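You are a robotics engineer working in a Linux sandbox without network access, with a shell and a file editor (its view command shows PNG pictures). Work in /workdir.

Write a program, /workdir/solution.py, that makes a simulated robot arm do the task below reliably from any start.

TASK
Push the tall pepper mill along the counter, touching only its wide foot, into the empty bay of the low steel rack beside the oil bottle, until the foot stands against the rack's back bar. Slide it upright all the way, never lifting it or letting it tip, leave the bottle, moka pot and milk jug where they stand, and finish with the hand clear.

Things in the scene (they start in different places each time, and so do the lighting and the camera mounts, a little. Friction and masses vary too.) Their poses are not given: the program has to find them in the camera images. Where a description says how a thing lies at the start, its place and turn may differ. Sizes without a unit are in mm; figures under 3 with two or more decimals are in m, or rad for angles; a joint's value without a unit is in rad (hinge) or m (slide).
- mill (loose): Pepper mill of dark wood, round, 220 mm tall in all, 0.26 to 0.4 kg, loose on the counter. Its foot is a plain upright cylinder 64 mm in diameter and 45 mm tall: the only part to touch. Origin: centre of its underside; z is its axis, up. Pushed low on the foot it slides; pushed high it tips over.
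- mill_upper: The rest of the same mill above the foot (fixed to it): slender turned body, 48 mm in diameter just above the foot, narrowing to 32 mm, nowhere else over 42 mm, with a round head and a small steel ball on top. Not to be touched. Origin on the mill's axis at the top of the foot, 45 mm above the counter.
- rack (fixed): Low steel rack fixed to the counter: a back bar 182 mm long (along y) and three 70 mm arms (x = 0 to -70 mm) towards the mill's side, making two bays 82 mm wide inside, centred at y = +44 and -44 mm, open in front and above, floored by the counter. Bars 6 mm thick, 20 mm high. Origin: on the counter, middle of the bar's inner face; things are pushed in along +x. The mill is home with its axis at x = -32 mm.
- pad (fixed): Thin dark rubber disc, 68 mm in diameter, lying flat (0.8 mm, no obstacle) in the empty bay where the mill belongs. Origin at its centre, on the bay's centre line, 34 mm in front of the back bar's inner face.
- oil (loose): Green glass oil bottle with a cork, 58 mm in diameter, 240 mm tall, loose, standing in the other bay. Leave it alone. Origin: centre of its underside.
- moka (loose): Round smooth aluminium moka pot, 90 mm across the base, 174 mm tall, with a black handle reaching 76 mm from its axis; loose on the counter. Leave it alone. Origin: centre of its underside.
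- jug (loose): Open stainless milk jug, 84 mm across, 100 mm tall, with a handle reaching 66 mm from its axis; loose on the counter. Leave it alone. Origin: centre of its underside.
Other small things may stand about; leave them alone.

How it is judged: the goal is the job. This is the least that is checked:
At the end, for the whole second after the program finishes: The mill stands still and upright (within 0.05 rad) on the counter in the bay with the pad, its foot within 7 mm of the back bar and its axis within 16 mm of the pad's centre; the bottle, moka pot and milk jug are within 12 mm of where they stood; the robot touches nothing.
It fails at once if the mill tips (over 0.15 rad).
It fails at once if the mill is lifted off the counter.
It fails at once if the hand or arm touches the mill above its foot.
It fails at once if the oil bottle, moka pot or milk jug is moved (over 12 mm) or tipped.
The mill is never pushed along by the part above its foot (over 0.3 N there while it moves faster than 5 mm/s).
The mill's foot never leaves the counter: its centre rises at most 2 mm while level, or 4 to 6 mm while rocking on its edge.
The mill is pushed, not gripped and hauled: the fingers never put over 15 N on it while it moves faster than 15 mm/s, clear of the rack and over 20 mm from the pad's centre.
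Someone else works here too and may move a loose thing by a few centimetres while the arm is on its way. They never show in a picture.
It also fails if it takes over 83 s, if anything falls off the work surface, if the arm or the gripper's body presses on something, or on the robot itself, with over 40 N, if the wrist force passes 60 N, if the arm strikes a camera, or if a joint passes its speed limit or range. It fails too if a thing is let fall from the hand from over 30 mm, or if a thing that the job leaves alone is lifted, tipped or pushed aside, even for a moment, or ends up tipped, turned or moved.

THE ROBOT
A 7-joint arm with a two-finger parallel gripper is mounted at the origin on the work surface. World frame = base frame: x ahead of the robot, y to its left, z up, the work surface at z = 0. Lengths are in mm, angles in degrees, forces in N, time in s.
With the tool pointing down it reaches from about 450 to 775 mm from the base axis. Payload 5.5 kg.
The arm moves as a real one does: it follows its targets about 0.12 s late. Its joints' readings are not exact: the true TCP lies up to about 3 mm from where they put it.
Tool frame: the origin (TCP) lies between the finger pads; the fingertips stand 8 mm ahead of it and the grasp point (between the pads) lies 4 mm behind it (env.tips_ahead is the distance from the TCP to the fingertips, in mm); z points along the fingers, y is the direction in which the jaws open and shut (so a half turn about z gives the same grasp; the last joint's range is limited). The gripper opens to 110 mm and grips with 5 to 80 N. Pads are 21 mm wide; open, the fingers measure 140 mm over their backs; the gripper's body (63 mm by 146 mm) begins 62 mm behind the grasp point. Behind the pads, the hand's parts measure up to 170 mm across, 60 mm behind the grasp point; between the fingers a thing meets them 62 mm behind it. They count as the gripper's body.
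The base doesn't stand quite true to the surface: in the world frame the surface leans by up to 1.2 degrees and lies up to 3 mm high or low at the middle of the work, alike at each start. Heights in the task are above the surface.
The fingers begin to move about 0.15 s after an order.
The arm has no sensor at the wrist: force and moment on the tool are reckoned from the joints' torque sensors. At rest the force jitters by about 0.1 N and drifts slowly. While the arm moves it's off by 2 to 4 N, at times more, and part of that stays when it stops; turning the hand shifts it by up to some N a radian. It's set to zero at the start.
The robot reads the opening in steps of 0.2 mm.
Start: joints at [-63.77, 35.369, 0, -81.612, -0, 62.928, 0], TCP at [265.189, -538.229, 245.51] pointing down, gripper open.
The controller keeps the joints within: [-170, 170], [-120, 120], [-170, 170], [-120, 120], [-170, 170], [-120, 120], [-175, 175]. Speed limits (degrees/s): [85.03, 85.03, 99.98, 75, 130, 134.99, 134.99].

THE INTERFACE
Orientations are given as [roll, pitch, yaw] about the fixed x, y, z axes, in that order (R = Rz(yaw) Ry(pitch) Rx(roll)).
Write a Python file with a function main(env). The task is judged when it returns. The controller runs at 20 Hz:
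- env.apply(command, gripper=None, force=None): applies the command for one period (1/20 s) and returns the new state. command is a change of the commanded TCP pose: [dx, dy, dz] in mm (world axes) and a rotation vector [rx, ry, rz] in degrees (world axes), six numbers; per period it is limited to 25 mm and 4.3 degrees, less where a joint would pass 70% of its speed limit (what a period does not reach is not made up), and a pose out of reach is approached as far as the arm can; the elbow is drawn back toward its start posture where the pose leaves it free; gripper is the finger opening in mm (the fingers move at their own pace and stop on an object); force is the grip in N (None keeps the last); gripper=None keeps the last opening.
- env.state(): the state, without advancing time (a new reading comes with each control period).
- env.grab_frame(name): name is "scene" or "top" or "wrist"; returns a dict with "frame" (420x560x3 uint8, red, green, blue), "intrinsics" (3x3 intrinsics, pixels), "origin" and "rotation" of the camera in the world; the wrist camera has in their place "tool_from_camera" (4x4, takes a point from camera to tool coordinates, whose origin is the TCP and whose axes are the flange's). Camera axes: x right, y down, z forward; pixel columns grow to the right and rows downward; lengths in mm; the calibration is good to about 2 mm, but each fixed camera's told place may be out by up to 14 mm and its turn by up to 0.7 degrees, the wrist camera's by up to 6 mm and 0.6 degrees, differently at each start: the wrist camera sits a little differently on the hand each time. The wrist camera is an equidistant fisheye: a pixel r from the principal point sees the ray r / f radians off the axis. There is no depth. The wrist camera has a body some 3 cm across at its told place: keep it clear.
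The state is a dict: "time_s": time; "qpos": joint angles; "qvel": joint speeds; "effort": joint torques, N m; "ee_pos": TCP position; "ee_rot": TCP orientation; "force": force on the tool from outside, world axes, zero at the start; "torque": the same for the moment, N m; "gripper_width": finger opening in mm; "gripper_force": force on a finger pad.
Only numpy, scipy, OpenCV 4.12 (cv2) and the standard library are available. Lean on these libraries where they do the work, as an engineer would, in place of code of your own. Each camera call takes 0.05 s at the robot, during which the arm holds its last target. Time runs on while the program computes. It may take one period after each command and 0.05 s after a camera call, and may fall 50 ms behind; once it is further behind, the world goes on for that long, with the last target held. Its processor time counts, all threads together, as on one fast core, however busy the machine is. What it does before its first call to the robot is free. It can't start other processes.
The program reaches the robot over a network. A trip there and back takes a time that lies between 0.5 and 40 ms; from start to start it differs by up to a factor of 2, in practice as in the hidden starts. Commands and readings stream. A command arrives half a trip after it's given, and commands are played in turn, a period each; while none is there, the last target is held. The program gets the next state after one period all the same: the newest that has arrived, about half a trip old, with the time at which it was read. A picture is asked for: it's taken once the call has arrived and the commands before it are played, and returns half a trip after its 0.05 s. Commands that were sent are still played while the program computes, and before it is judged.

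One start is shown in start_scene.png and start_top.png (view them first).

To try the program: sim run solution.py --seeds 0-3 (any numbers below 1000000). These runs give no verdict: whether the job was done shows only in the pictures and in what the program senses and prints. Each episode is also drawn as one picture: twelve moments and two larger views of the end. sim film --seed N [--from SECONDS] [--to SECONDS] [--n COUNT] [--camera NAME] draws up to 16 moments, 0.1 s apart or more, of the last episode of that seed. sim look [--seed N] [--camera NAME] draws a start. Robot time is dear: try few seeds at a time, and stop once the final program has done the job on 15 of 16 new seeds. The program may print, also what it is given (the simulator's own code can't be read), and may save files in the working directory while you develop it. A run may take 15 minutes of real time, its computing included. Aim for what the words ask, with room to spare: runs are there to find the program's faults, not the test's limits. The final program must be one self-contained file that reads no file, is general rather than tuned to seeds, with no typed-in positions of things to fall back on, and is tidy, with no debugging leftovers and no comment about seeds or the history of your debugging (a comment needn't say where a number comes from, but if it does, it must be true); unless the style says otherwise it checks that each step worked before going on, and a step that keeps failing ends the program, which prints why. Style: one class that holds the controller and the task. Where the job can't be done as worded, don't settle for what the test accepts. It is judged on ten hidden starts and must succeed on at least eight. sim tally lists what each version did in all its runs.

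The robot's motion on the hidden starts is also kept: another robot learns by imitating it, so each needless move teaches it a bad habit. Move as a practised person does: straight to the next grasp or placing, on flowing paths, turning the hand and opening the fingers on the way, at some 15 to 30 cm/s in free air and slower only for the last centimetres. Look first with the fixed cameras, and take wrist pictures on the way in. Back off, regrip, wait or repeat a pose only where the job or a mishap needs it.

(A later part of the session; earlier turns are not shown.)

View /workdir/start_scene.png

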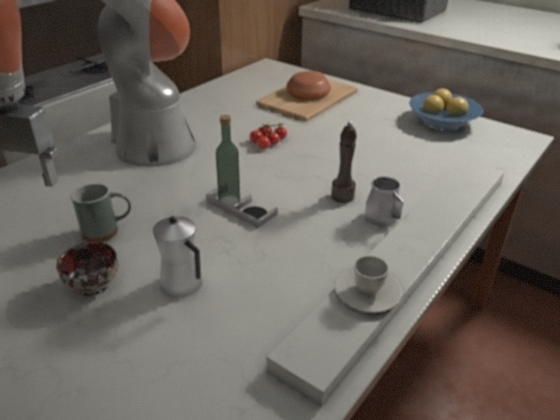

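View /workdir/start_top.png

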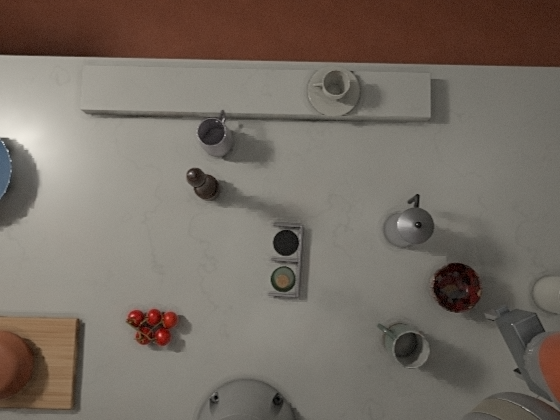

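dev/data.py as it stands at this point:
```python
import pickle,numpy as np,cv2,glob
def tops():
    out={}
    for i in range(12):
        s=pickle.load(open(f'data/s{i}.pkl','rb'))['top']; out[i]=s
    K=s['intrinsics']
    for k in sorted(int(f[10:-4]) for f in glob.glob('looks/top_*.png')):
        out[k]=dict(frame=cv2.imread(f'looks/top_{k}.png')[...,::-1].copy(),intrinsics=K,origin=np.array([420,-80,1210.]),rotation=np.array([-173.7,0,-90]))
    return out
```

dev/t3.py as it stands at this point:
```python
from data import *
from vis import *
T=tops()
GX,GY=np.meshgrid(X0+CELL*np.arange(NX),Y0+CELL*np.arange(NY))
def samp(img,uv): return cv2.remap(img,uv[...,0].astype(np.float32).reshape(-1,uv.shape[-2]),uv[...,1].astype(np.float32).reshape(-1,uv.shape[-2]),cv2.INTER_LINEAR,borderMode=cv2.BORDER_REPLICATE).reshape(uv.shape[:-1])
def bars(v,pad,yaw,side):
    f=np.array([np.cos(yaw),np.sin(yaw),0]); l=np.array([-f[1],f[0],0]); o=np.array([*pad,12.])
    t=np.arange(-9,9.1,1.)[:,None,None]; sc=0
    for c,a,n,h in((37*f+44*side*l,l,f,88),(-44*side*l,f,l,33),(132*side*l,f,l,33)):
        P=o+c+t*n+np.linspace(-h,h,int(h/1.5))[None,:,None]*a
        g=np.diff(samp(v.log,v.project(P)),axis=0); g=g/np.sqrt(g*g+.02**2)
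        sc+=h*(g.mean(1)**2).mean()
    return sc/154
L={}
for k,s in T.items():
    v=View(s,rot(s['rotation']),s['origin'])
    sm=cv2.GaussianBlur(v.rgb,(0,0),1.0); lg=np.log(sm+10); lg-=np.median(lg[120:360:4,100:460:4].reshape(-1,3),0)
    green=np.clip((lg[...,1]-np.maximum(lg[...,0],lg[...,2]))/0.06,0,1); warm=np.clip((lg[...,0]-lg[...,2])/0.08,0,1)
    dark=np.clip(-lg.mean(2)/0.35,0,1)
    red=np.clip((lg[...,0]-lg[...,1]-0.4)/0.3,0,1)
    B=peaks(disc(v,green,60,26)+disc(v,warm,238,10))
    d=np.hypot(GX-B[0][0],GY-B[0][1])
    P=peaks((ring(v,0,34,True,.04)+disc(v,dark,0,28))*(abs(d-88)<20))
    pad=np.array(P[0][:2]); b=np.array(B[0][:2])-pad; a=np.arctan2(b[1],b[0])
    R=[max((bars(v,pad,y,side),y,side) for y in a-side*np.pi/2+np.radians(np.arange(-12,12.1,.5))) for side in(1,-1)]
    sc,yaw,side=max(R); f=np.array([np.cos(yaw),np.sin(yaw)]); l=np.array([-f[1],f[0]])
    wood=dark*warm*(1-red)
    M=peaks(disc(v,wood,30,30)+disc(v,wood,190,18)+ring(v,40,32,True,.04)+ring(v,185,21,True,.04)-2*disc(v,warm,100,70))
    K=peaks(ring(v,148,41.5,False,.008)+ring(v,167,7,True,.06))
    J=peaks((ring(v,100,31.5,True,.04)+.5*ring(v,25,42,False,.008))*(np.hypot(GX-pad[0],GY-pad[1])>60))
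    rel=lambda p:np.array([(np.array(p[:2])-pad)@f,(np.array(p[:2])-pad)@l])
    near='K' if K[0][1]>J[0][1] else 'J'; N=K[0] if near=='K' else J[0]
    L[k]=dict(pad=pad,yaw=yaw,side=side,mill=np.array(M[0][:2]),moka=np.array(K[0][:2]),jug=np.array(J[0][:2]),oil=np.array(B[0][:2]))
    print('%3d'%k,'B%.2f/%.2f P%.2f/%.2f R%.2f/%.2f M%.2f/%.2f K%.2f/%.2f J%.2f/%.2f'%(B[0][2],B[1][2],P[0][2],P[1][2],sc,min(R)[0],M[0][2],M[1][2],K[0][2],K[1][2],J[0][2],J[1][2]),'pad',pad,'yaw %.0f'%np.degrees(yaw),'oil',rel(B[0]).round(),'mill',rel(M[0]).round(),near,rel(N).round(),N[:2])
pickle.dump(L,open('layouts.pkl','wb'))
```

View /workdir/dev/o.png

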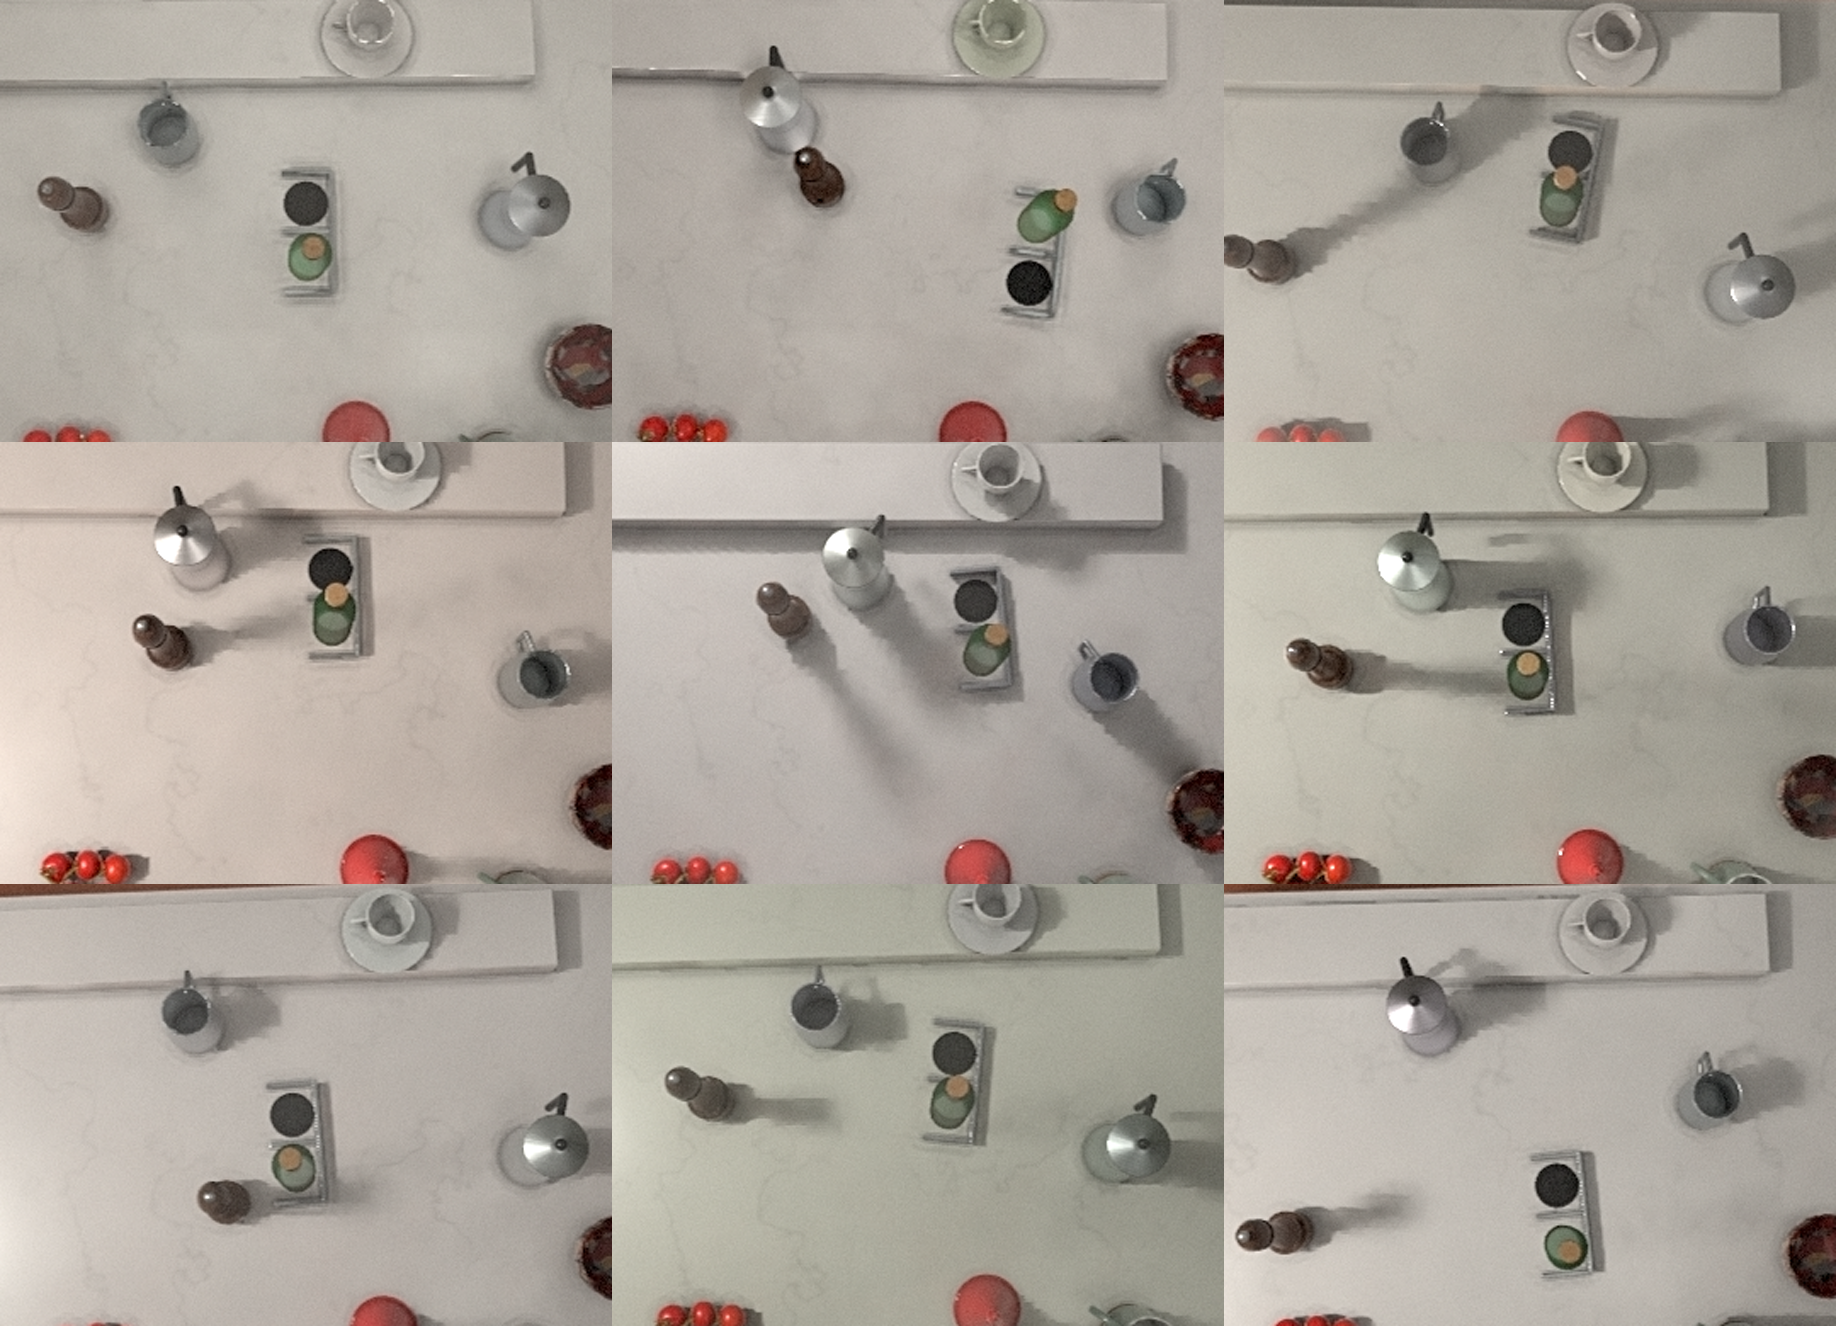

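```bash
cd /workdir; cat > solution.py <<'E'
"""Push the pepper mill, by its foot, into the empty bay of the rack.

The hand leans back, away from the tall mill, and its two fingertips, a little apart, form a
notch in which the round foot centres itself as it is pushed. The top camera finds the things,
an optimiser lays out a push that keeps the wide hand clear of them, the wrist camera guides the
fingertips to the foot, and the finger pads feel the foot arrive at the back bar.

Lengths are in mm, angles in degrees. A "stance" is a row (x, y, height, heading, pitch, lean):
the mill's axis, the height at which the fingertips meet the foot, and how the hand is held.
"""
from types import SimpleNamespace

import cv2
import numpy as np
from scipy.interpolate import BSpline
from scipy.optimize import least_squares
from scipy.spatial.transform import Rotation

PERIOD = 0.05
PICTURE_AGE = 0.062          # s by which a picture is older than the state that follows it
UP = np.array([0.0, 0.0, 1.0])

# The things. Outlines for keeping clear are stacks of spheres: (height, radius).
FOOT_RADIUS, FOOT_HEIGHT, MILL_HEIGHT = 32.0, 45.0, 220.0
PAD_RADIUS, BAY_PITCH, HOME_PAST_PAD = 34.0, 88.0, 2.0
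STACKS = {
    "bottle": [(z, 30) for z in range(20, 161, 20)] + [(185, 20), (205, 18), (225, 18)],
    "moka pot": [(10, 46), (35, 43), (60, 40), (85, 39), (110, 41), (135, 44)],
    "jug": [(15, 43), (35, 43), (60, 40), (82, 39)],
}
HANDLES = {"moka pot": (76.0, 135.0), "jug": (66.0, 85.0)}       # reach, height of the top bar

# The hand, in the tool frame: rounded boxes (centre, half size, rounding).
OPENING = 38.0
TIP_EDGE = np.array([-10.5, 0.0, 8.0])       # middle of the fingertips' leading edge
HAND = [((0, 0, -29), (11, OPENING / 2 + 14, 37), 0),             # fingers
        ((0, 0, -103), (31.5, 73, 37), 0),                        # gripper body
        ((-67, 18, -130), (8, 8, 8), 12),                         # camera
        ((0, 0, -180), (12, 12, 2), 42),                          # flange
        ((0, 0, -275), (10, 10, 20), 68)]                         # wrist
SHOULDER, UPPER_ARM, FOREARM, WRIST_BACK = 360.0, 420.0, 400.0, 275.5
WRIST_RANGE, LAST_JOINT_RANGE = (411.0, 815.0), 175.0

# The push.
PUSH_HEIGHT, PITCH = 26.0, 42.0
STEER = 24.0                 # how far the foot's course may differ from the hand's heading
HOOK = np.array([(55, 215), (58, 130), (52, 55), (38, 6)], float)  # way in: (back, up) from the foot
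EXIT = np.array([(18, 1), (36, 22), (42, 85)], float)              # way out
CRUISE_HEIGHT = 285.0
KNOTS, SAMPLES = 7, 28
CELL = 2.0                   # grid of the maps made from the top camera


class Stop(Exception):
    """The job cannot go on; the message says why."""


# ---------------------------------------------------------------- geometry

def direction(angle):
    a = np.radians(angle)
    return np.stack([np.cos(a), np.sin(a), np.zeros_like(a)], -1)


def bearing(v):
    return np.degrees(np.arctan2(v[..., 1], v[..., 0]))


def wrap(angle):
    return (angle + 180) % 360 - 180


def norm(v):
    return np.sqrt((v * v).sum(-1))


def rpy(angles):
    return Rotation.from_euler("xyz", angles, degrees=True)


def circle(radius, z):
    return radius * direction(np.arange(0, 360, 7.5)) + z * UP


def corners(xs, ys, zs):
    return np.array([(x, y, z) for x in xs for y in ys for z in zs], float)


def box_gap(points, centre, half):
    """Signed distance from points to a box."""
    q = abs(points - centre) - half
    return norm(np.maximum(q, 0)) + np.minimum(np.maximum(np.maximum(q[..., 0], q[..., 1]), q[..., 2]), 0)


def spline(points):
    """Smooth curve over 0..1 that starts and ends on its control points."""
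    return BSpline(np.r_[0, 0, 0, np.linspace(0, 1, len(points) - 2), 1, 1, 1], points, 3)


def hand_pose(stance, back=0.0, up=0.0):
    """TCP position and rotation matrix that seat the foot, or stand back and up from there."""
    ahead, left = direction(stance[..., 3]), direction(stance[..., 3] + 90)
    pitch, lean = np.radians(stance[..., 4:5]), np.radians(stance[..., 5:6])
    top = UP * np.cos(lean) + left * np.sin(lean)
    x = -ahead * np.cos(pitch) - top * np.sin(pitch)
    y = top * 0 + UP * np.sin(lean) - left * np.cos(lean)
    z = ahead * np.sin(pitch) - top * np.cos(pitch)
    rot = np.stack([x, -y, z], -1)
    seat = np.sqrt(FOOT_RADIUS ** 2 - (OPENING / 2 * np.cos(lean)) ** 2)
    return stance[..., :3] - ahead * (seat + back) + UP * up - rot @ TIP_EDGE, rot


def arm_posture(pos, rot):
    """Shoulder-to-wrist distance, elbow bend and last joint's angle, with the elbow up."""
    wrist = pos - WRIST_BACK * rot[..., 2] - SHOULDER * UP
    span = norm(wrist)
    cos_bend = (span ** 2 - UPPER_ARM ** 2 - FOREARM ** 2) / (2 * UPPER_ARM * FOREARM)
    bend = np.arccos(np.clip(cos_bend, -1, 1))
    dip = np.arctan2(UPPER_ARM * np.sin(bend), FOREARM + UPPER_ARM * np.cos(bend))
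    slope = (np.arcsin(wrist[..., 2] / span) - dip)[..., None]
    forearm = direction(bearing(wrist)) * np.cos(slope) + UP * np.sin(slope)
    last = np.arctan2(-(forearm * rot[..., 1]).sum(-1), -(forearm * rot[..., 0]).sum(-1))
    return span, np.degrees(bend), -np.degrees(last)


def timetable(pos, rot, limit, start, end):
    """Times at which to pass the poses of a path, within speed and acceleration limits."""
    step = np.diff(pos, axis=0)
    ds = norm(step) + 1e-6
    turn = np.degrees((Rotation.from_matrix(rot[1:]) * Rotation.from_matrix(rot[:-1]).inv()).magnitude())
    ds = np.maximum(ds, 0.5 * turn)
    _, bend, last = arm_posture(pos, rot)
    curve = norm(np.gradient(step / ds[:, None], axis=0)) / ds
    cap = np.min([limit[1:], np.sqrt(700 / (curve + 1e-9)), 50 * ds / (turn + 1e-9),
                  38 * ds / (abs(np.diff(bend)) + 1e-9), 70 * ds / (abs(wrap(np.diff(last))) + 1e-9)], axis=0)
    v = np.r_[start, cap[:-1], min(end, cap[-1])]
    accel = np.clip(3 * limit[1:], 150, 600)
    for i in range(len(ds)):
        v[i + 1] = min(v[i + 1], np.sqrt(v[i] ** 2 + 2 * accel[i] * ds[i]))
    for i in reversed(range(len(ds))):
        v[i] = min(v[i], np.sqrt(v[i + 1] ** 2 + 2 * accel[i] * ds[i]))
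    return np.r_[0, np.cumsum(2 * ds / (v[1:] + v[:-1]))]


# ---------------------------------------------------------------- pictures

def make_view(shot, rot, origin, fisheye):
    rgb = shot["frame"].astype(np.float32)
    gray = cv2.GaussianBlur(cv2.transform(rgb, np.full((1, 3), 1 / 3)), (0, 0), 0.65)
    return SimpleNamespace(rgb=rgb, gray=gray, log=np.log(gray + 10), K=np.asarray(shot["intrinsics"]),
                           rot=rot, origin=np.asarray(origin, float), fisheye=fisheye)


def project(view, points):
    q = (points - view.origin) @ view.rot
    if view.fisheye:
        r = np.hypot(q[..., 0], q[..., 1]) + 1e-9
        scale = np.arctan2(r, q[..., 2]) / r
    else:
        scale = 1 / q[..., 2]
    return q[..., :2] * scale[..., None] * view.K[0, 0] + view.K[:2, 2]


def sample(image, pixels):
    flat = pixels.reshape(-1, pixels.shape[-2], 2).astype(np.float32)
    return cv2.remap(image, flat, None, cv2.INTER_LINEAR,
                     borderMode=cv2.BORDER_REPLICATE).reshape(pixels.shape[:-1])


def colours(view):
    """Masks (0..1) of how each pixel differs from the counter, which fills most of the picture."""
    tone = np.log(cv2.GaussianBlur(view.rgb, (0, 0), 1.0) + 10)
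    r, g, b = cv2.split(tone - np.median(tone[::6, ::6].reshape(-1, 3), axis=0))
    dark, warm = np.clip(-(r + g + b) / 1.05, 0, 1), np.clip((r - b) / 0.08, 0, 1)
    green, red = np.clip((g - np.maximum(r, b)) / 0.06, 0, 1), np.clip((r - g - 0.4) / 0.3, 0, 1)
    wood = dark * warm * np.clip((r - g) / 0.05, 0, 1) * (1 - red)
    vivid = np.maximum(np.maximum(r, g), b) - np.minimum(np.minimum(r, g), b) > 0.35
    return SimpleNamespace(dark=dark, warm=warm, green=green, wood=wood, vivid=vivid.astype(np.float32))


def window(centre, half):
    """Grid of places on the counter, shaped (rows, columns, 3)."""
    xs, ys = (c + np.arange(-h, h + 1, CELL) for c, h in zip(centre, np.broadcast_to(half, 2)))
    return np.stack(np.meshgrid(xs, ys, [0.0]), -1)[:, :, 0]


def level(view, image, grid, z):
    """The top camera's image as it lies on the plane at height z, over the grid."""
    plane = np.c_[CELL * np.eye(3)[:, :2], grid[0, 0] + z * UP - view.origin]
    return cv2.warpPerspective(image, view.K @ view.rot.T @ plane, grid.shape[1::-1],
                               flags=cv2.INTER_LINEAR | cv2.WARP_INVERSE_MAP, borderMode=cv2.BORDER_REPLICATE)


def disc_map(view, mask, grid, z, radius):
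    """Mean of a mask over a level disc about each place."""
    kernel = cv2.getStructuringElement(cv2.MORPH_ELLIPSE, (2 * int(radius / CELL) + 1,) * 2).astype(np.float32)
    return cv2.filter2D(level(view, mask, grid, z), -1, kernel / kernel.sum())


def ring_map(view, grid, z, radius, faint, dark_inside=True):
    """How well the picture's edges follow a level circle about each place; weaker than faint counts little."""
    image = level(view, view.log, grid, z)
    gx, gy = cv2.Sobel(image, -1, 1, 0, scale=1 / 8), cv2.Sobel(image, -1, 0, 1, scale=1 / 8)
    size = np.sqrt(gx * gx + gy * gy + faint ** 2)
    gx, gy = gx / size, gy / size
    around = window((0, 0), CELL * (int(radius / CELL) + 3))
    weight = np.exp(-0.5 * ((norm(around) - radius) / 1.5) ** 2)
    angle = bearing(around)
    if not dark_inside:
        gx, gy, angle = gx * gx - gy * gy, 2 * gx * gy, 2 * angle
    kernel = (direction(angle) * (weight / weight.sum())[..., None]).astype(np.float32)
    return cv2.filter2D(gx, -1, kernel[..., 0]) + cv2.filter2D(gy, -1, kernel[..., 1])


def likeness(name, view, tint, grid):
    """For each place, how much the top picture looks as if the named thing stood there (about 0..1)."""
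    if name == "bottle":
        return (disc_map(view, tint.green, grid, 60, 26) + disc_map(view, tint.warm, grid, 238, 10)) / 2
    if name == "pad":
        return (ring_map(view, grid, 0, PAD_RADIUS, 0.04) + disc_map(view, tint.dark, grid, 0, 28)) / 2
    if name == "mill":
        return (disc_map(view, tint.wood, grid, 30, 30) + disc_map(view, tint.wood, grid, 190, 18)
                + ring_map(view, grid, 40, FOOT_RADIUS, 0.04) + ring_map(view, grid, 185, 21, 0.04)
                - 2 * disc_map(view, tint.warm, grid, 100, 70)) / 3
    if name == "moka pot":
        return (ring_map(view, grid, 148, 41.5, 0.008, False) + ring_map(view, grid, 167, 7, 0.06)) / 1.6
    return (ring_map(view, grid, 100, 31.5, 0.015) + ring_map(view, grid, 100, 32.5, 0.015, False)
            + ring_map(view, grid, 25, 42, 0.008, False) + disc_map(view, tint.dark, grid, 100, 26)) / 3.4


def best_place(score, grid, allowed):
    at = np.unravel_index(np.where(allowed, score, -9).argmax(), score.shape)
    return grid[at].copy(), float(score[at])


def behind_column(view, points, base, radius, heights):
    """Which points are hidden by, or seen against, an upright column."""
    along = (base[2] + heights - view.origin[2]) / (points[..., 2:] - view.origin[2])
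    passing = view.origin[:2] + along[..., None] * (points - view.origin)[..., None, :2]
    return ((norm(passing - base[:2]) < radius) & (along > 0)).any(-1)


def bars_score(view, pad, heading, side, bottle):
    """How sharply edges line up with the bars of a rack; the bottle's bay lies to the left if side is 1."""
    ahead, left = direction(heading), direction(heading + 90)
    bars = [(37 * ahead + 44 * side * left, left, ahead, 88)]
    bars += [(y * side * left, ahead, left, 33) for y in (-44, 44, 132)]
    score = 0.0
    for middle, along, across, half in bars:
        line = pad + 12 * UP + middle + np.arange(-half, half, 2.5)[:, None] * along
        line = line[~behind_column(view, line, bottle, 38, np.arange(0, 241, 40.0))]
        if len(line) > 5:
            slope = np.diff(sample(view.log, project(view, line + np.arange(-8, 9)[:, None, None] * across)), axis=0)
            score += len(line) * np.mean(np.mean(slope / np.hypot(slope, 0.015), axis=1) ** 2)
    return score


def handle_bearing(view, name, place):
    """Direction in which a thin bar sticks out from a pot."""
    reach, height = HANDLES[name]
    angles = np.arange(0, 360, 4.0)
    out, across = direction(angles)[:, None], direction(angles + 90)[:, None]
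    line = place + height * UP + np.linspace(reach - 24, reach - 5, 8)[:, None] * out
    strips = np.array([sample(view.log, project(view, line + k * across)) for k in range(-14, 15, 2)])
    edges = abs(np.diff(strips, axis=0).mean(-1))
    return angles[(np.minimum(edges[3:7].max(0), edges[7:11].max(0)) - edges[[0, 1, 12, 13]].mean(0)).argmax()]


def outline(view, vertices, count):
    """Points along the outline of a convex body, and their outward normals in the picture."""
    hull = cv2.convexHull(project(view, vertices).astype(np.float32), returnPoints=False)[:, 0]
    loop = vertices[np.r_[hull, hull[0]]]
    run = np.r_[0, np.cumsum(norm(np.diff(project(view, loop), axis=0)))]
    spots = (np.arange(count) + 0.5) / count * run[-1]
    before, points, after = (np.stack([np.interp(spots + d, run, c) for c in loop.T], 1) for d in (-0.2, 0, 0.2))
    tangent = project(view, after) - project(view, before)
    return points, tangent[:, ::-1] * (1, -1) / norm(tangent)[:, None]


def foot_outline(view, place):
    points, normals = outline(view, np.vstack([circle(FOOT_RADIUS, 1), circle(FOOT_RADIUS, FOOT_HEIGHT - 1)]) + place, 90)
    free = ~behind_column(view, points, place, 25, np.arange(FOOT_HEIGHT, MILL_HEIGHT, 8))
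    return points[free], normals[free]


def pad_outline(view, place):
    return outline(view, circle(PAD_RADIUS, 0.8) + place, 72)


def best_shift(view, points, normals, shifts):
    """The shift that best lays an outline around something dark."""
    pixels = project(view, points + shifts[:, None])
    contrast = sample(view.log, pixels + 2 * normals) - sample(view.log, pixels - 2 * normals)
    return shifts[np.clip(contrast, -0.4, 0.4).mean(1).argmax()]


def fit_outline(view, model, place, axes):
    """Move a dark thing's outline, along the first axes, onto the picture's edges.

    Returns its place and the share of the outline that lies on an edge."""
    place = np.array(place, float)
    for reach in (4, 2.5, 1.5, 1.5):
        points, normals = model(view, place)
        if len(points) < 12:
            return place, 0.0
        pixels, rows = project(view, points), np.arange(len(points))
        steps = np.arange(-reach - 1, reach + 1.01, 0.5)
        profile = sample(view.gray, pixels[:, None] + steps[:, None] * normals[:, None])
        rise = profile[:, 2:] - profile[:, :-2]
        peak = 1 + (rise[:, 1:-1] * np.exp(-0.5 * (steps[2:-2] / reach) ** 2)).argmax(1)
        near = np.clip(peak[:, None] + np.arange(-3, 4), 0, rise.shape[1] - 1)
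        mass = np.maximum(rise[rows[:, None], near] - 0.5 * rise[rows, peak][:, None], 1e-9)
        error = (mass * steps[1:-1][near]).sum(1) / mass.sum(1)
        strength = np.clip(rise[rows, peak] / (profile[rows, peak + 1] + 10) / 0.08, 0, 1)
        slope = np.stack([((project(view, points + d) - pixels) * normals).sum(1) for d in np.eye(3)[:axes]], 1)
        move = np.zeros(axes)
        for _ in range(5):
            weight = strength / (1 + ((error - slope @ move) / (0.35 * reach)) ** 2)
            move = np.linalg.solve((slope.T * weight) @ slope + 0.01 * np.eye(axes), (slope.T * weight) @ error)
        place[:axes] += move
    return place, float(np.mean(strength * (abs(error - slope @ move) < 1)))


# ---------------------------------------------------------------- the task

class MillPusher:
    """Finds the mill and its bay, plans the push and drives the arm through it."""

    def __init__(self, env):
        self.env = env
        self.basis = spline(np.eye(KNOTS))(np.linspace(0, 1, SAMPLES))
        self.shift = np.zeros(3)       # robot's coordinates less the top camera's
        self.places, self.handles = {}, {}

    # ------------------------------------------------------------ finding things

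    def survey(self, view):
        """Find everything in a top picture, in the top camera's coordinates."""
        tint = colours(view)
        grid = window((540, -80), (280, 520))
        free = np.ones(grid.shape[:2], bool)

        def find(name, allowed):
            place, score = best_place(likeness(name, view, tint, grid), grid, allowed & free)
            if score < 0.55:
                raise Stop(f"cannot find the {name} in the top picture")
            free[norm(grid - place) < 50] = False
            return place

        bottle = find("bottle", True)
        pad = find("pad", abs(norm(grid - bottle) - BAY_PITCH) < 20)
        mill = find("mill", norm(grid - pad) > 70)
        self.pad, _ = fit_outline(view, pad_outline, pad, 2)
        self.mill, _ = fit_outline(view, foot_outline, mill, 2)
        self.places = {"bottle": bottle, "moka pot": find("moka pot", True), "jug": find("jug", True)}
        self.handles = {name: handle_bearing(view, name, self.places[name]) for name in HANDLES}

        across = bearing(bottle - self.pad)
        self.side = 1 if direction(across - 90) @ (self.pad - self.mill) > 0 else -1
        turns = np.arange(-9, 9.1, 0.5)
        headings = across - 93 * self.side + turns
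        scores = [bars_score(view, self.pad, h, self.side, bottle) for h in headings]
        self.heading = wrap(headings[np.argmax(scores * np.exp(-0.5 * (turns / 12) ** 2))])

        mask = level(view, tint.vivid, grid := window((480, -80), (340, 520)), 25) > 0.5
        for place in (self.mill, bottle):
            mask &= ~behind_column(view, grid[::, ::] + 25 * UP, place, 50, np.array([20.0, 120.0, 230.0]))
        mask = cv2.morphologyEx(mask.astype(np.uint8), cv2.MORPH_OPEN, np.ones((5, 5), np.uint8))
        rims = cv2.findContours(cv2.erode(mask, np.ones((5, 5))), cv2.RETR_EXTERNAL, cv2.CHAIN_APPROX_NONE)[0]
        spots = np.vstack([np.empty((0, 2), int)] + [rim[::12, 0] for rim in rims])
        self.clutter = grid[spots[:, 1], spots[:, 0]]

    # ------------------------------------------------------------ planning

    def obstacles(self):
        """Groups of spheres (x, y, z, radius) to keep clear of, in the robot's coordinates."""
        groups = []
        for name, place in self.places.items():
            spheres = [(*place[:2], z, r) for z, r in STACKS[name]]
            if name in HANDLES:
                reach, height = HANDLES[name]
                grip = place + (reach - 12) * direction(self.handles[name])
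                spheres += [(*grip[:2], height - drop, 16) for drop in (0, 25, 50)]
            groups.append(np.array(spheres, float))
        groups.append(np.c_[self.clutter + 35 * UP, np.full(len(self.clutter), 14)])
        lane = np.linspace(self.mill - 150 * direction(self.heading), self.pad, 12)[:, None, :2]
        groups = [g[norm(g[:, :2] - lane).min(0) < 260] for g in groups]
        return [g + np.r_[self.shift, 0] for g in groups if len(g)]

    def margins(self, stances, stand_off, groups):
        """Room left at each stance (last axis), with the least and the wanted value of each kind."""
        pos, rot = hand_pose(stances, stand_off[:, :1], stand_off[:, 1:])
        spheres = np.vstack(groups)
        firsts = np.cumsum([0] + [len(g) for g in groups[:-1]])
        local = ((spheres[:, :3] - pos[..., None, :]) @ rot)
        hand = np.min([box_gap(local, c, h) - r for c, h, r in HAND], axis=0) - spheres[:, 3]
        foot = norm(stances[..., None, :2] - spheres[:, :2]) - spheres[:, 3] - np.where(spheres[:, 2] < 70, FOOT_RADIUS, 21)

        axes = np.stack([direction(self.heading), self.side * direction(self.heading + 90), UP], 1)
        origin = self.pad + self.shift
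        arms = np.array([(2, y, 0) for y in (-44, 44, 132)], float)
        in_rack = (stances[..., :3] * (1, 1, 0) - origin * (1, 1, 0)) @ axes
        mouth = box_gap(in_rack[..., None, :], arms, (38, 3, 50)) - FOOT_RADIUS
        tips = corners((-10.5, 0, 10.5), (-OPENING / 2 - 12, OPENING / 2 + 12), (8, -6))
        tips = pos[..., None, :] + tips @ rot.swapaxes(-1, -2)
        fingers = box_gap(((tips - origin * (1, 1, 0)) @ axes)[..., None, :], arms, (38, 3, 20)).min(-2)
        body = pos[..., 2] + rot[..., 2, :] @ HAND[1][0] - abs(rot[..., 2, :]) @ HAND[1][1]
        span, _, last = arm_posture(pos, rot)
        upper_tip = stances[..., 2] + OPENING / 2 * abs(np.sin(np.radians(stances[..., 5])))

        kinds = [(np.minimum.reduceat(hand, firsts, axis=-1), 9, 28),
                 (np.minimum.reduceat(foot, firsts, axis=-1), 9, 28),
                 (mouth, 6, 9), (fingers, 5, 8),
                 (tips[..., 2].min(-1, keepdims=True), 7, 9), (body[..., None], 12, 42),
                 (FOOT_HEIGHT - upper_tip[..., None], 7, 10),
                 (np.stack([span - WRIST_RANGE[0], WRIST_RANGE[1] - span], -1), 10, 28),
                 (LAST_JOINT_RANGE - abs(last)[..., None], 8, 15)]
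        least, wanted = (np.concatenate([np.full(k[0].shape[-1], k[i]) for k in kinds]) for i in (1, 2))
        return np.concatenate([k[0] for k in kinds], -1), least, wanted

    def path_costs(self, knots, start, held):
        """Residuals that make a push short, smooth and steerable; the first `held` numbers of its start are given."""
        s = self.basis @ knots
        step, bend = np.diff(s, axis=-2), np.diff(s, 2, axis=-2)
        length = norm(step[..., :2]) + 1e-3
        off = wrap(bearing(step) - (s[..., 1:, 3] + s[..., :-1, 3]) / 2)
        spun = off + np.degrees(np.arctan(20 * np.radians(step[..., 3]) / length))
        home = self.pad + self.shift + HOME_PAST_PAD * direction(self.heading)
        terms = [30 * (s[..., 0, :held] - start[:held]), 30 * (s[..., -1, :2] - home[:2]),
                 0.3 * length, 2.0 * bend[..., 0], 2.0 * bend[..., 1],
                 0.08 * off, 2 * np.maximum(abs(off) - STEER, 0), 2 * np.maximum(abs(spun) - STEER, 0),
                 0.3 * wrap(bearing(step[..., -2:, :]) - self.heading),
                 0.5 * step[..., 3], 1.5 * bend[..., 3], 1.0 * step[..., 4], 0.08 * (s[..., 4] - PITCH),
                 3 * np.maximum(abs(s[..., 4] - 48) - 12, 0),
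                 60 * step[..., 2], 0.25 * (s[..., 2] - PUSH_HEIGHT), 30 * step[..., 5], 0.15 * s[..., 5]]
        return np.concatenate(terms, -1)

    def optimise(self, knots, start, held, rounds):
        """Improve a push's control points. Returns them, their cost, and the worst shortfall of room."""
        way_in = HOOK if held == 2 else HOOK[:0]
        basis = np.vstack([self.basis[[0] * len(way_in)], self.basis, self.basis[[-1] * len(EXIT)]])
        stand_off = np.vstack([way_in, np.zeros((SAMPLES, 2)), EXIT])
        groups, h = self.obstacles(), 1e-3

        def crowding(stances):
            room, least, wanted = self.margins(stances, stand_off, groups)
            return np.hypot(3 * np.maximum(least - room, 0), 0.35 * np.maximum(wanted - room, 0))

        def residuals(x):
            k = x.reshape(KNOTS, 6)
            return np.r_[self.path_costs(k, start, held), crowding(basis @ k).ravel()]

        def jacobian(x):
            k = x.reshape(KNOTS, 6)
            path = self.path_costs(k + h * np.eye(x.size + 1, x.size, -1).reshape(-1, KNOTS, 6), start, held)
            room = crowding(basis @ k + h * np.eye(7, 6, -1)[:, None])
            chained = np.einsum("cim,ik->imkc", room[1:] - room[0], basis)
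            return np.vstack([(path[1:] - path[0]).T, chained.reshape(-1, x.size)]) / h

        result = least_squares(residuals, knots.ravel(), jacobian, method="lm", x_scale=1.0, ftol=2e-3, max_nfev=rounds)
        knots = result.x.reshape(KNOTS, 6)
        room, least, _ = self.margins(basis @ knots, stand_off, groups)
        return knots, result.cost, float((least - room).max())

    def first_guess(self, start, swerve):
        """Control points of a push that bows sideways by swerve and enters the bay straight."""
        ahead, left = direction(self.heading)[:2], direction(self.heading + 90)[:2]
        home = (self.pad + self.shift)[:2] + HOME_PAST_PAD * ahead
        share = np.array([0, 0.1, 0.35, 0.68, 1])[:, None]
        line = start[:2] + share * (home - 75 * ahead - start[:2]) + swerve * np.sin(np.pi * share) * left
        line = np.vstack([line, home - 30 * ahead, home])
        headings = self.heading + np.clip(wrap(bearing(np.gradient(line, axis=0)) - self.heading), -50, 50)
        return np.c_[line, np.full(KNOTS, PUSH_HEIGHT), headings, np.full(KNOTS, PITCH), np.zeros(KNOTS)]
E
cd dev; cat > off.py <<'E'
import sys,time,pickle; sys.path.insert(0,'..')
from data import *
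import solution as S, numpy as np
np.set_printoptions(precision=0,suppress=True,linewidth=200)
T=tops(); W={}; ims=[]
old=pickle.load(open('layouts.pkl','rb'))
bp=S.best_place; rec=[]
def bp2(score,grid,allowed):
    p,s=bp(score,grid,allowed); rec.append((s,bp(score,grid,allowed&(S.norm(grid-p)>50))[1])); return p,s
S.best_place=bp2
R=[];H=[]
for k,s in T.items():
    m=S.MillPusher(None); rec.clear(); t=time.process_time()
    v=S.make_view(s,S.rpy(s['rotation']).as_matrix(),s['origin'],False)
    try: m.survey(v)
    except S.Stop as e: print(k,e,rec); continue
    t=time.process_time()-t; W[k]=m; R.append(np.array(rec)); o=old[k]
    d=[S.norm(a[:2]-b) for a,b in((m.mill,o['mill']),(m.pad,o['pad']),(m.places['moka pot'],o['moka']),(m.places['jug'],o['jug']))]
    dy=(m.heading-np.degrees(o['yaw'])+90)%180-90
    H.append([S.wrap(h) for h in m.handles.values()]+[(m.places['bottle']-m.pad)@S.direction(m.heading),m.heading])
    if max(d)>6 or abs(dy)>2 or min(a-b for a,b in rec)<.1 or max(map(abs,H[-1][:2]))>45: print(k,np.array(d),'dyaw %.1f'%dy,['%.2f/%.2f'%r for r in rec],np.array(H[-1]),'%.2f'%t)
R=np.array(R); np.set_printoptions(precision=2); print(R[:,:,0].min(0),R[:,:,1].max(0),(R[:,:,0]-R[:,:,1]).min(0),t); H=np.array(H); print(H.min(0),H.max(0),H.mean(0),H.std(0))
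pickle.dump({k:m.__dict__ for k,m in W.items()},open('worlds.pkl','wb'))
E
python3 off.py
```

```text
1 [9. 1. 0. 0.] dyaw 0.2 ['0.80/0.52', '0.97/0.40', '0.87/0.48', '0.94/0.59', '0.98/0.69'] [ 16.  24.  -1. -78.] 0.48
2 [6. 1. 2. 0.] dyaw 0.1 ['0.77/0.50', '0.98/0.49', '0.89/0.35', '0.89/0.64', '1.02/0.72'] [-32. -16.  -5. -99.] 0.40
3 [9. 1. 0. 0.] dyaw -0.2 ['0.74/0.50', '0.98/0.51', '0.95/0.48', '0.84/0.65', '1.02/0.68'] [-28.  32.  -5. -88.] 0.52
5 [6. 0. 0. 0.] dyaw 2.5 ['0.94/0.54', '0.97/0.50', '0.91/0.39', '1.00/0.62', '0.98/0.67'] [  0.   4.  -5. -96.] 0.42
7 [6. 0. 0. 0.] dyaw -0.1 ['0.90/0.50', '0.98/0.57', '0.99/0.43', '0.92/0.62', '1.03/0.63'] [-20. -44.  -8. -95.] 0.50
11 [10.  1.  0.  0.] dyaw -0.1 ['1.00/0.51', '0.98/0.52', '0.95/0.37', '0.89/0.68', '1.03/0.65'] [  24.  -12.   -2. -101.] 0.52
20 [6. 1. 0. 0.] dyaw 0.7 ['0.96/0.52', '0.98/0.51', '0.94/0.44', '0.91/0.65', '0.98/0.66'] [-16.  12.  -3. -89.] 0.55
21 [14.  1.  0.  0.] dyaw 2.8 ['1.00/0.51', '0.98/0.44', '0.76/0.42', '0.78/0.67', '0.99/0.61'] [-20.   0.  -2. -99.] 0.52
24 [10.  1.  0.  0.] dyaw 0.0 ['0.75/0.50', '0.98/0.40', '0.89/0.43', '0.86/0.64', '1.01/0.60'] [ -4. -40.  -4. -91.] 0.54
26 [11.  0.  0.  0.] dyaw -0.8 ['0.93/0.54', '0.97/0.61', '0.83/0.41', '0.93/0.63', '1.02/0.64'] [-28.  28.  -4. -87.] 0.48
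27 [10.  0.  0.  0.] dyaw -0.1 ['1.00/0.50', '0.98/0.59', '0.98/0.31', '0.87/0.67', '0.98/0.67'] [ -8.  16.  -8. -95.] 0.49
28 [10.  1.  0.  0.] dyaw 0.0 ['0.84/0.51', '0.97/0.52', '0.85/0.43', '0.96/0.61', '0.96/0.65'] [ -24.   -8.   -9. -101.] 0.56
30 [6. 1. 0. 0.] dyaw -0.5 ['0.80/0.53', '0.98/0.44', '0.96/0.32', '0.92/0.58', '1.00/0.64'] [-32.  68.  -6. -86.] 0.49
35 [2. 1. 0. 0.] dyaw 3.1 ['0.96/0.58', '0.98/0.53', '0.91/0.41', '0.88/0.56', '0.96/0.66'] [ -4.  28.  -8. -79.] 0.50
36 [8. 0. 0. 0.] dyaw -0.0 ['0.80/0.52', '0.98/0.43', '0.96/0.46', '0.96/0.61', '1.01/0.62'] [ 40. -24.   0. -92.] 0.47
38 [3. 1. 0. 0.] dyaw 2.4 ['0.96/0.53', '0.97/0.58', '0.85/0.49', '0.88/0.57', '1.02/0.69'] [  0. -16.  -8. -88.] 0.47
39 [8. 2. 0. 0.] dyaw -0.4 ['0.96/0.52', '0.97/0.41', '1.00/0.35', '0.86/0.62', '0.98/0.61'] [-20.  -4.  -7. -87.] 0.47
43 [6. 1. 0. 0.] dyaw -0.2 ['1.00/0.51', '0.99/0.62', '0.99/0.47', '0.93/0.62', '0.99/0.65'] [  4.  24.  -5. -83.] 0.40
46 [10.  1.  0.  0.] dyaw 0.4 ['0.83/0.50', '0.97/0.54', '0.88/0.44', '0.95/0.65', '1.01/0.66'] [-16.  -8.  -7. -86.] 0.47
48 [8. 1. 0. 2.] dyaw 0.8 ['0.97/0.50', '0.99/0.51', '0.84/0.56', '0.94/0.56', '1.00/0.70'] [-28. -24.  -7. -87.] 0.47
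50 [6. 1. 0. 3.] dyaw -0.3 ['0.79/0.50', '0.99/0.48', '0.90/0.45', '0.92/0.61', '0.98/0.61'] [  4. -24.  -7. -79.] 0.40
52 [13.  2.  0.  0.] dyaw 0.2 ['0.83/0.50', '0.97/0.50', '0.89/0.52', '0.89/0.59', '1.00/0.67'] [  -4.  -16.   -5. -100.] 0.46
54 [7. 1. 0. 0.] dyaw 0.3 ['0.97/0.50', '0.97/0.48', '0.90/0.41', '0.86/0.54', '1.00/0.70'] [  8.  -4.  -6. -88.] 0.52
55 [13.  1.  0.  0.] dyaw -2.1 ['0.84/0.52', '0.97/0.75', '0.97/0.36', '0.86/0.58', '1.00/0.65'] [-24.  56.  -1. -99.] 0.49
58 [4. 1. 0. 0.] dyaw 0.1 ['0.85/0.52', '0.97/0.43', '0.97/0.43', '0.95/0.58', '0.98/0.60'] [-16.  68.  -7. -98.] 0.51
60 [9. 1. 0. 0.] dyaw -0.9 ['0.97/0.54', '0.97/0.40', '0.81/0.30', '0.91/0.62', '0.99/0.62'] [-28.  40.  -8. -80.] 0.47
63 [  1.   0.   0. 164.] dyaw 0.2 ['0.87/0.51', '0.99/0.28', '0.87/0.37', '0.96/0.60', '0.88/0.65'] [  8. -12.  -3. -88.] 0.51
64 [4. 1. 0. 0.] dyaw 2.7 ['1.00/0.55', '0.98/0.55', '0.86/0.43', '0.95/0.60', '1.02/0.68'] [ -4.  20.  -4. -93.] 0.52
65 [3. 1. 0. 0.] dyaw 10.5 ['1.00/0.60', '0.99/0.35', '0.88/0.43', '0.94/0.55', '0.95/0.67'] [  4. -32.  -2. -97.] 0.45
75 [8. 0. 0. 0.] dyaw 0.4 ['0.81/0.50', '0.98/0.37', '0.90/0.54', '0.93/0.60', '1.04/0.60'] [ 16.   8.  -7. -84.] 0.51
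76 [9. 1. 0. 2.] dyaw 0.6 ['0.77/0.52', '0.98/0.49', '0.99/0.34', '1.00/0.64', '1.03/0.68'] [  8.  -8.  -5. -85.] 0.46
77 [6. 2. 0. 0.] dyaw -0.2 ['1.00/0.50', '0.96/0.52', '0.99/0.26', '0.97/0.64', '1.03/0.61'] [-20. -24.  -6. -95.] 0.47
78 [13.  1.  0.  0.] dyaw -0.3 ['0.97/0.50', '0.99/0.50', '0.92/0.45', '0.93/0.66', '1.01/0.60'] [  0.   4.  -8. -82.] 0.44
80 [7. 1. 0. 2.] dyaw -0.9 ['0.86/0.51', '0.98/0.47', '0.84/0.62', '0.99/0.69', '0.98/0.66'] [-32.  -8.  -6. -90.] 0.46
82 [7. 1. 0. 0.] dyaw -0.7 ['0.87/0.51', '0.98/0.44', '0.94/0.38', '0.90/0.67', '1.02/0.65'] [ 12.  12.  -9. -81.] 0.42
84 [11.  1.  0.  0.] dyaw 0.1 ['0.99/0.50', '0.97/0.43', '0.85/0.43', '0.93/0.67', '1.03/0.60'] [  4. -68.  -1. -82.] 0.50
86 [3. 1. 0. 0.] dyaw -0.6 ['0.97/0.52', '0.98/0.46', '0.91/0.47', '0.90/0.56', '0.99/0.62'] [  0. -68.  -7. -93.] 0.54
87 [11.  1.  0.  0.] dyaw -0.3 ['0.82/0.51', '0.98/0.48', '0.88/0.56', '0.90/0.68', '1.02/0.73'] [-20.   0.  -1. -90.] 0.48
88 [7. 1. 0. 0.] dyaw -0.2 ['0.75/0.55', '0.98/0.47', '0.84/0.62', '0.88/0.66', '1.01/0.63'] [-20.  -8.  -8. -86.] 0.51
90 [8. 0. 2. 0.] dyaw 1.3 ['0.99/0.52', '0.98/0.43', '0.70/0.44', '0.91/0.57', '0.97/0.64'] [ -4.  -8.  -3. -90.] 0.45
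92 [11.  1.  0.  2.] dyaw 0.1 ['0.97/0.50', '0.98/0.49', '0.86/0.44', '0.91/0.55', '0.93/0.62'] [  0. -24.  -2. -93.] 0.47
93 [8. 1. 0. 2.] dyaw -0.8 ['0.99/0.51', '0.97/0.44', '0.81/0.52', '0.90/0.58', '0.97/0.62'] [-16.  40.  -4. -92.] 0.44
94 [15.  1.  0.  2.] dyaw -1.3 ['0.95/0.52', '0.98/0.62', '0.85/0.45', '0.89/0.63', '0.98/0.64'] [  12.  -12.    1. -103.] 0.40
103 [9. 1. 0. 0.] dyaw 0.5 ['0.90/0.50', '0.98/0.51', '0.92/0.60', '0.97/0.66', '0.97/0.67'] [-20. -12.  -8. -80.] 0.56
108 [8. 1. 2. 2.] dyaw -0.2 ['0.95/0.51', '0.99/0.45', '0.88/0.50', '0.95/0.68', '1.02/0.63'] [-40.   4.  -7. -95.] 0.46
112 [8. 0. 2. 0.] dyaw 1.1 ['0.99/0.53', '0.98/0.53', '0.90/0.44', '0.90/0.67', '1.03/0.65'] [ -16.  -20.   -7. -101.] 0.49
114 [10.  0.  0.  0.] dyaw -0.1 ['1.00/0.53', '0.99/0.58', '0.87/0.58', '0.87/0.61', '0.97/0.64'] [  4. -44.  -2. -86.] 0.50
120 [9. 1. 0. 3.] dyaw 0.1 ['1.00/0.50', '0.98/0.45', '0.93/0.29', '1.00/0.61', '0.98/0.64'] [-28.   8.  -3. -86.] 0.52
122 [8. 1. 0. 0.] dyaw -0.2 ['0.97/0.50', '0.97/0.36', '0.81/0.47', '0.94/0.63', '0.97/0.58'] [  4.  -8.  -7. -96.] 0.50
130 [11.  1.  0.  0.] dyaw -0.7 ['0.93/0.50', '0.97/0.38', '0.84/0.49', '0.89/0.62', '0.96/0.63'] [-16.  -8.  -7. -93.] 0.38
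132 [8. 0. 0. 0.] dyaw -0.4 ['0.92/0.50', '0.99/0.43', '0.89/0.50', '0.95/0.60', '1.01/0.60'] [ 12.  16.  -6. -80.] 0.46
134 [10.  1.  0.  0.] dyaw 0.4 ['0.88/0.50', '0.96/0.48', '0.85/0.47', '0.90/0.59', '1.00/0.61'] [-12.  -8.  -4. -83.] 0.44
135 [8. 0. 0. 0.] dyaw -0.0 ['0.90/0.52', '0.98/0.52', '0.88/0.37', '0.97/0.60', '0.98/0.69'] [ -8.   8.  -4. -79.] 0.44
138 [8. 1. 0. 0.] dyaw -0.2 ['0.77/0.50', '0.97/0.48', '0.86/0.42', '0.86/0.70', '1.01/0.65'] [  0. -24.  -2. -79.] 0.38
[0.72 0.91 0.63 0.78 0.88] [0.62 0.85 0.66 0.73 0.73] [0.2  0.13 0.2  0.11 0.23] 0.4119133459999915
[ -40.    -68.    -10.63 -103.3 ] [ 40.    68.     0.71 -77.37] [ -4.3    1.82  -4.85 -89.84] [18.79 23.78  2.44  6.9 ]
```

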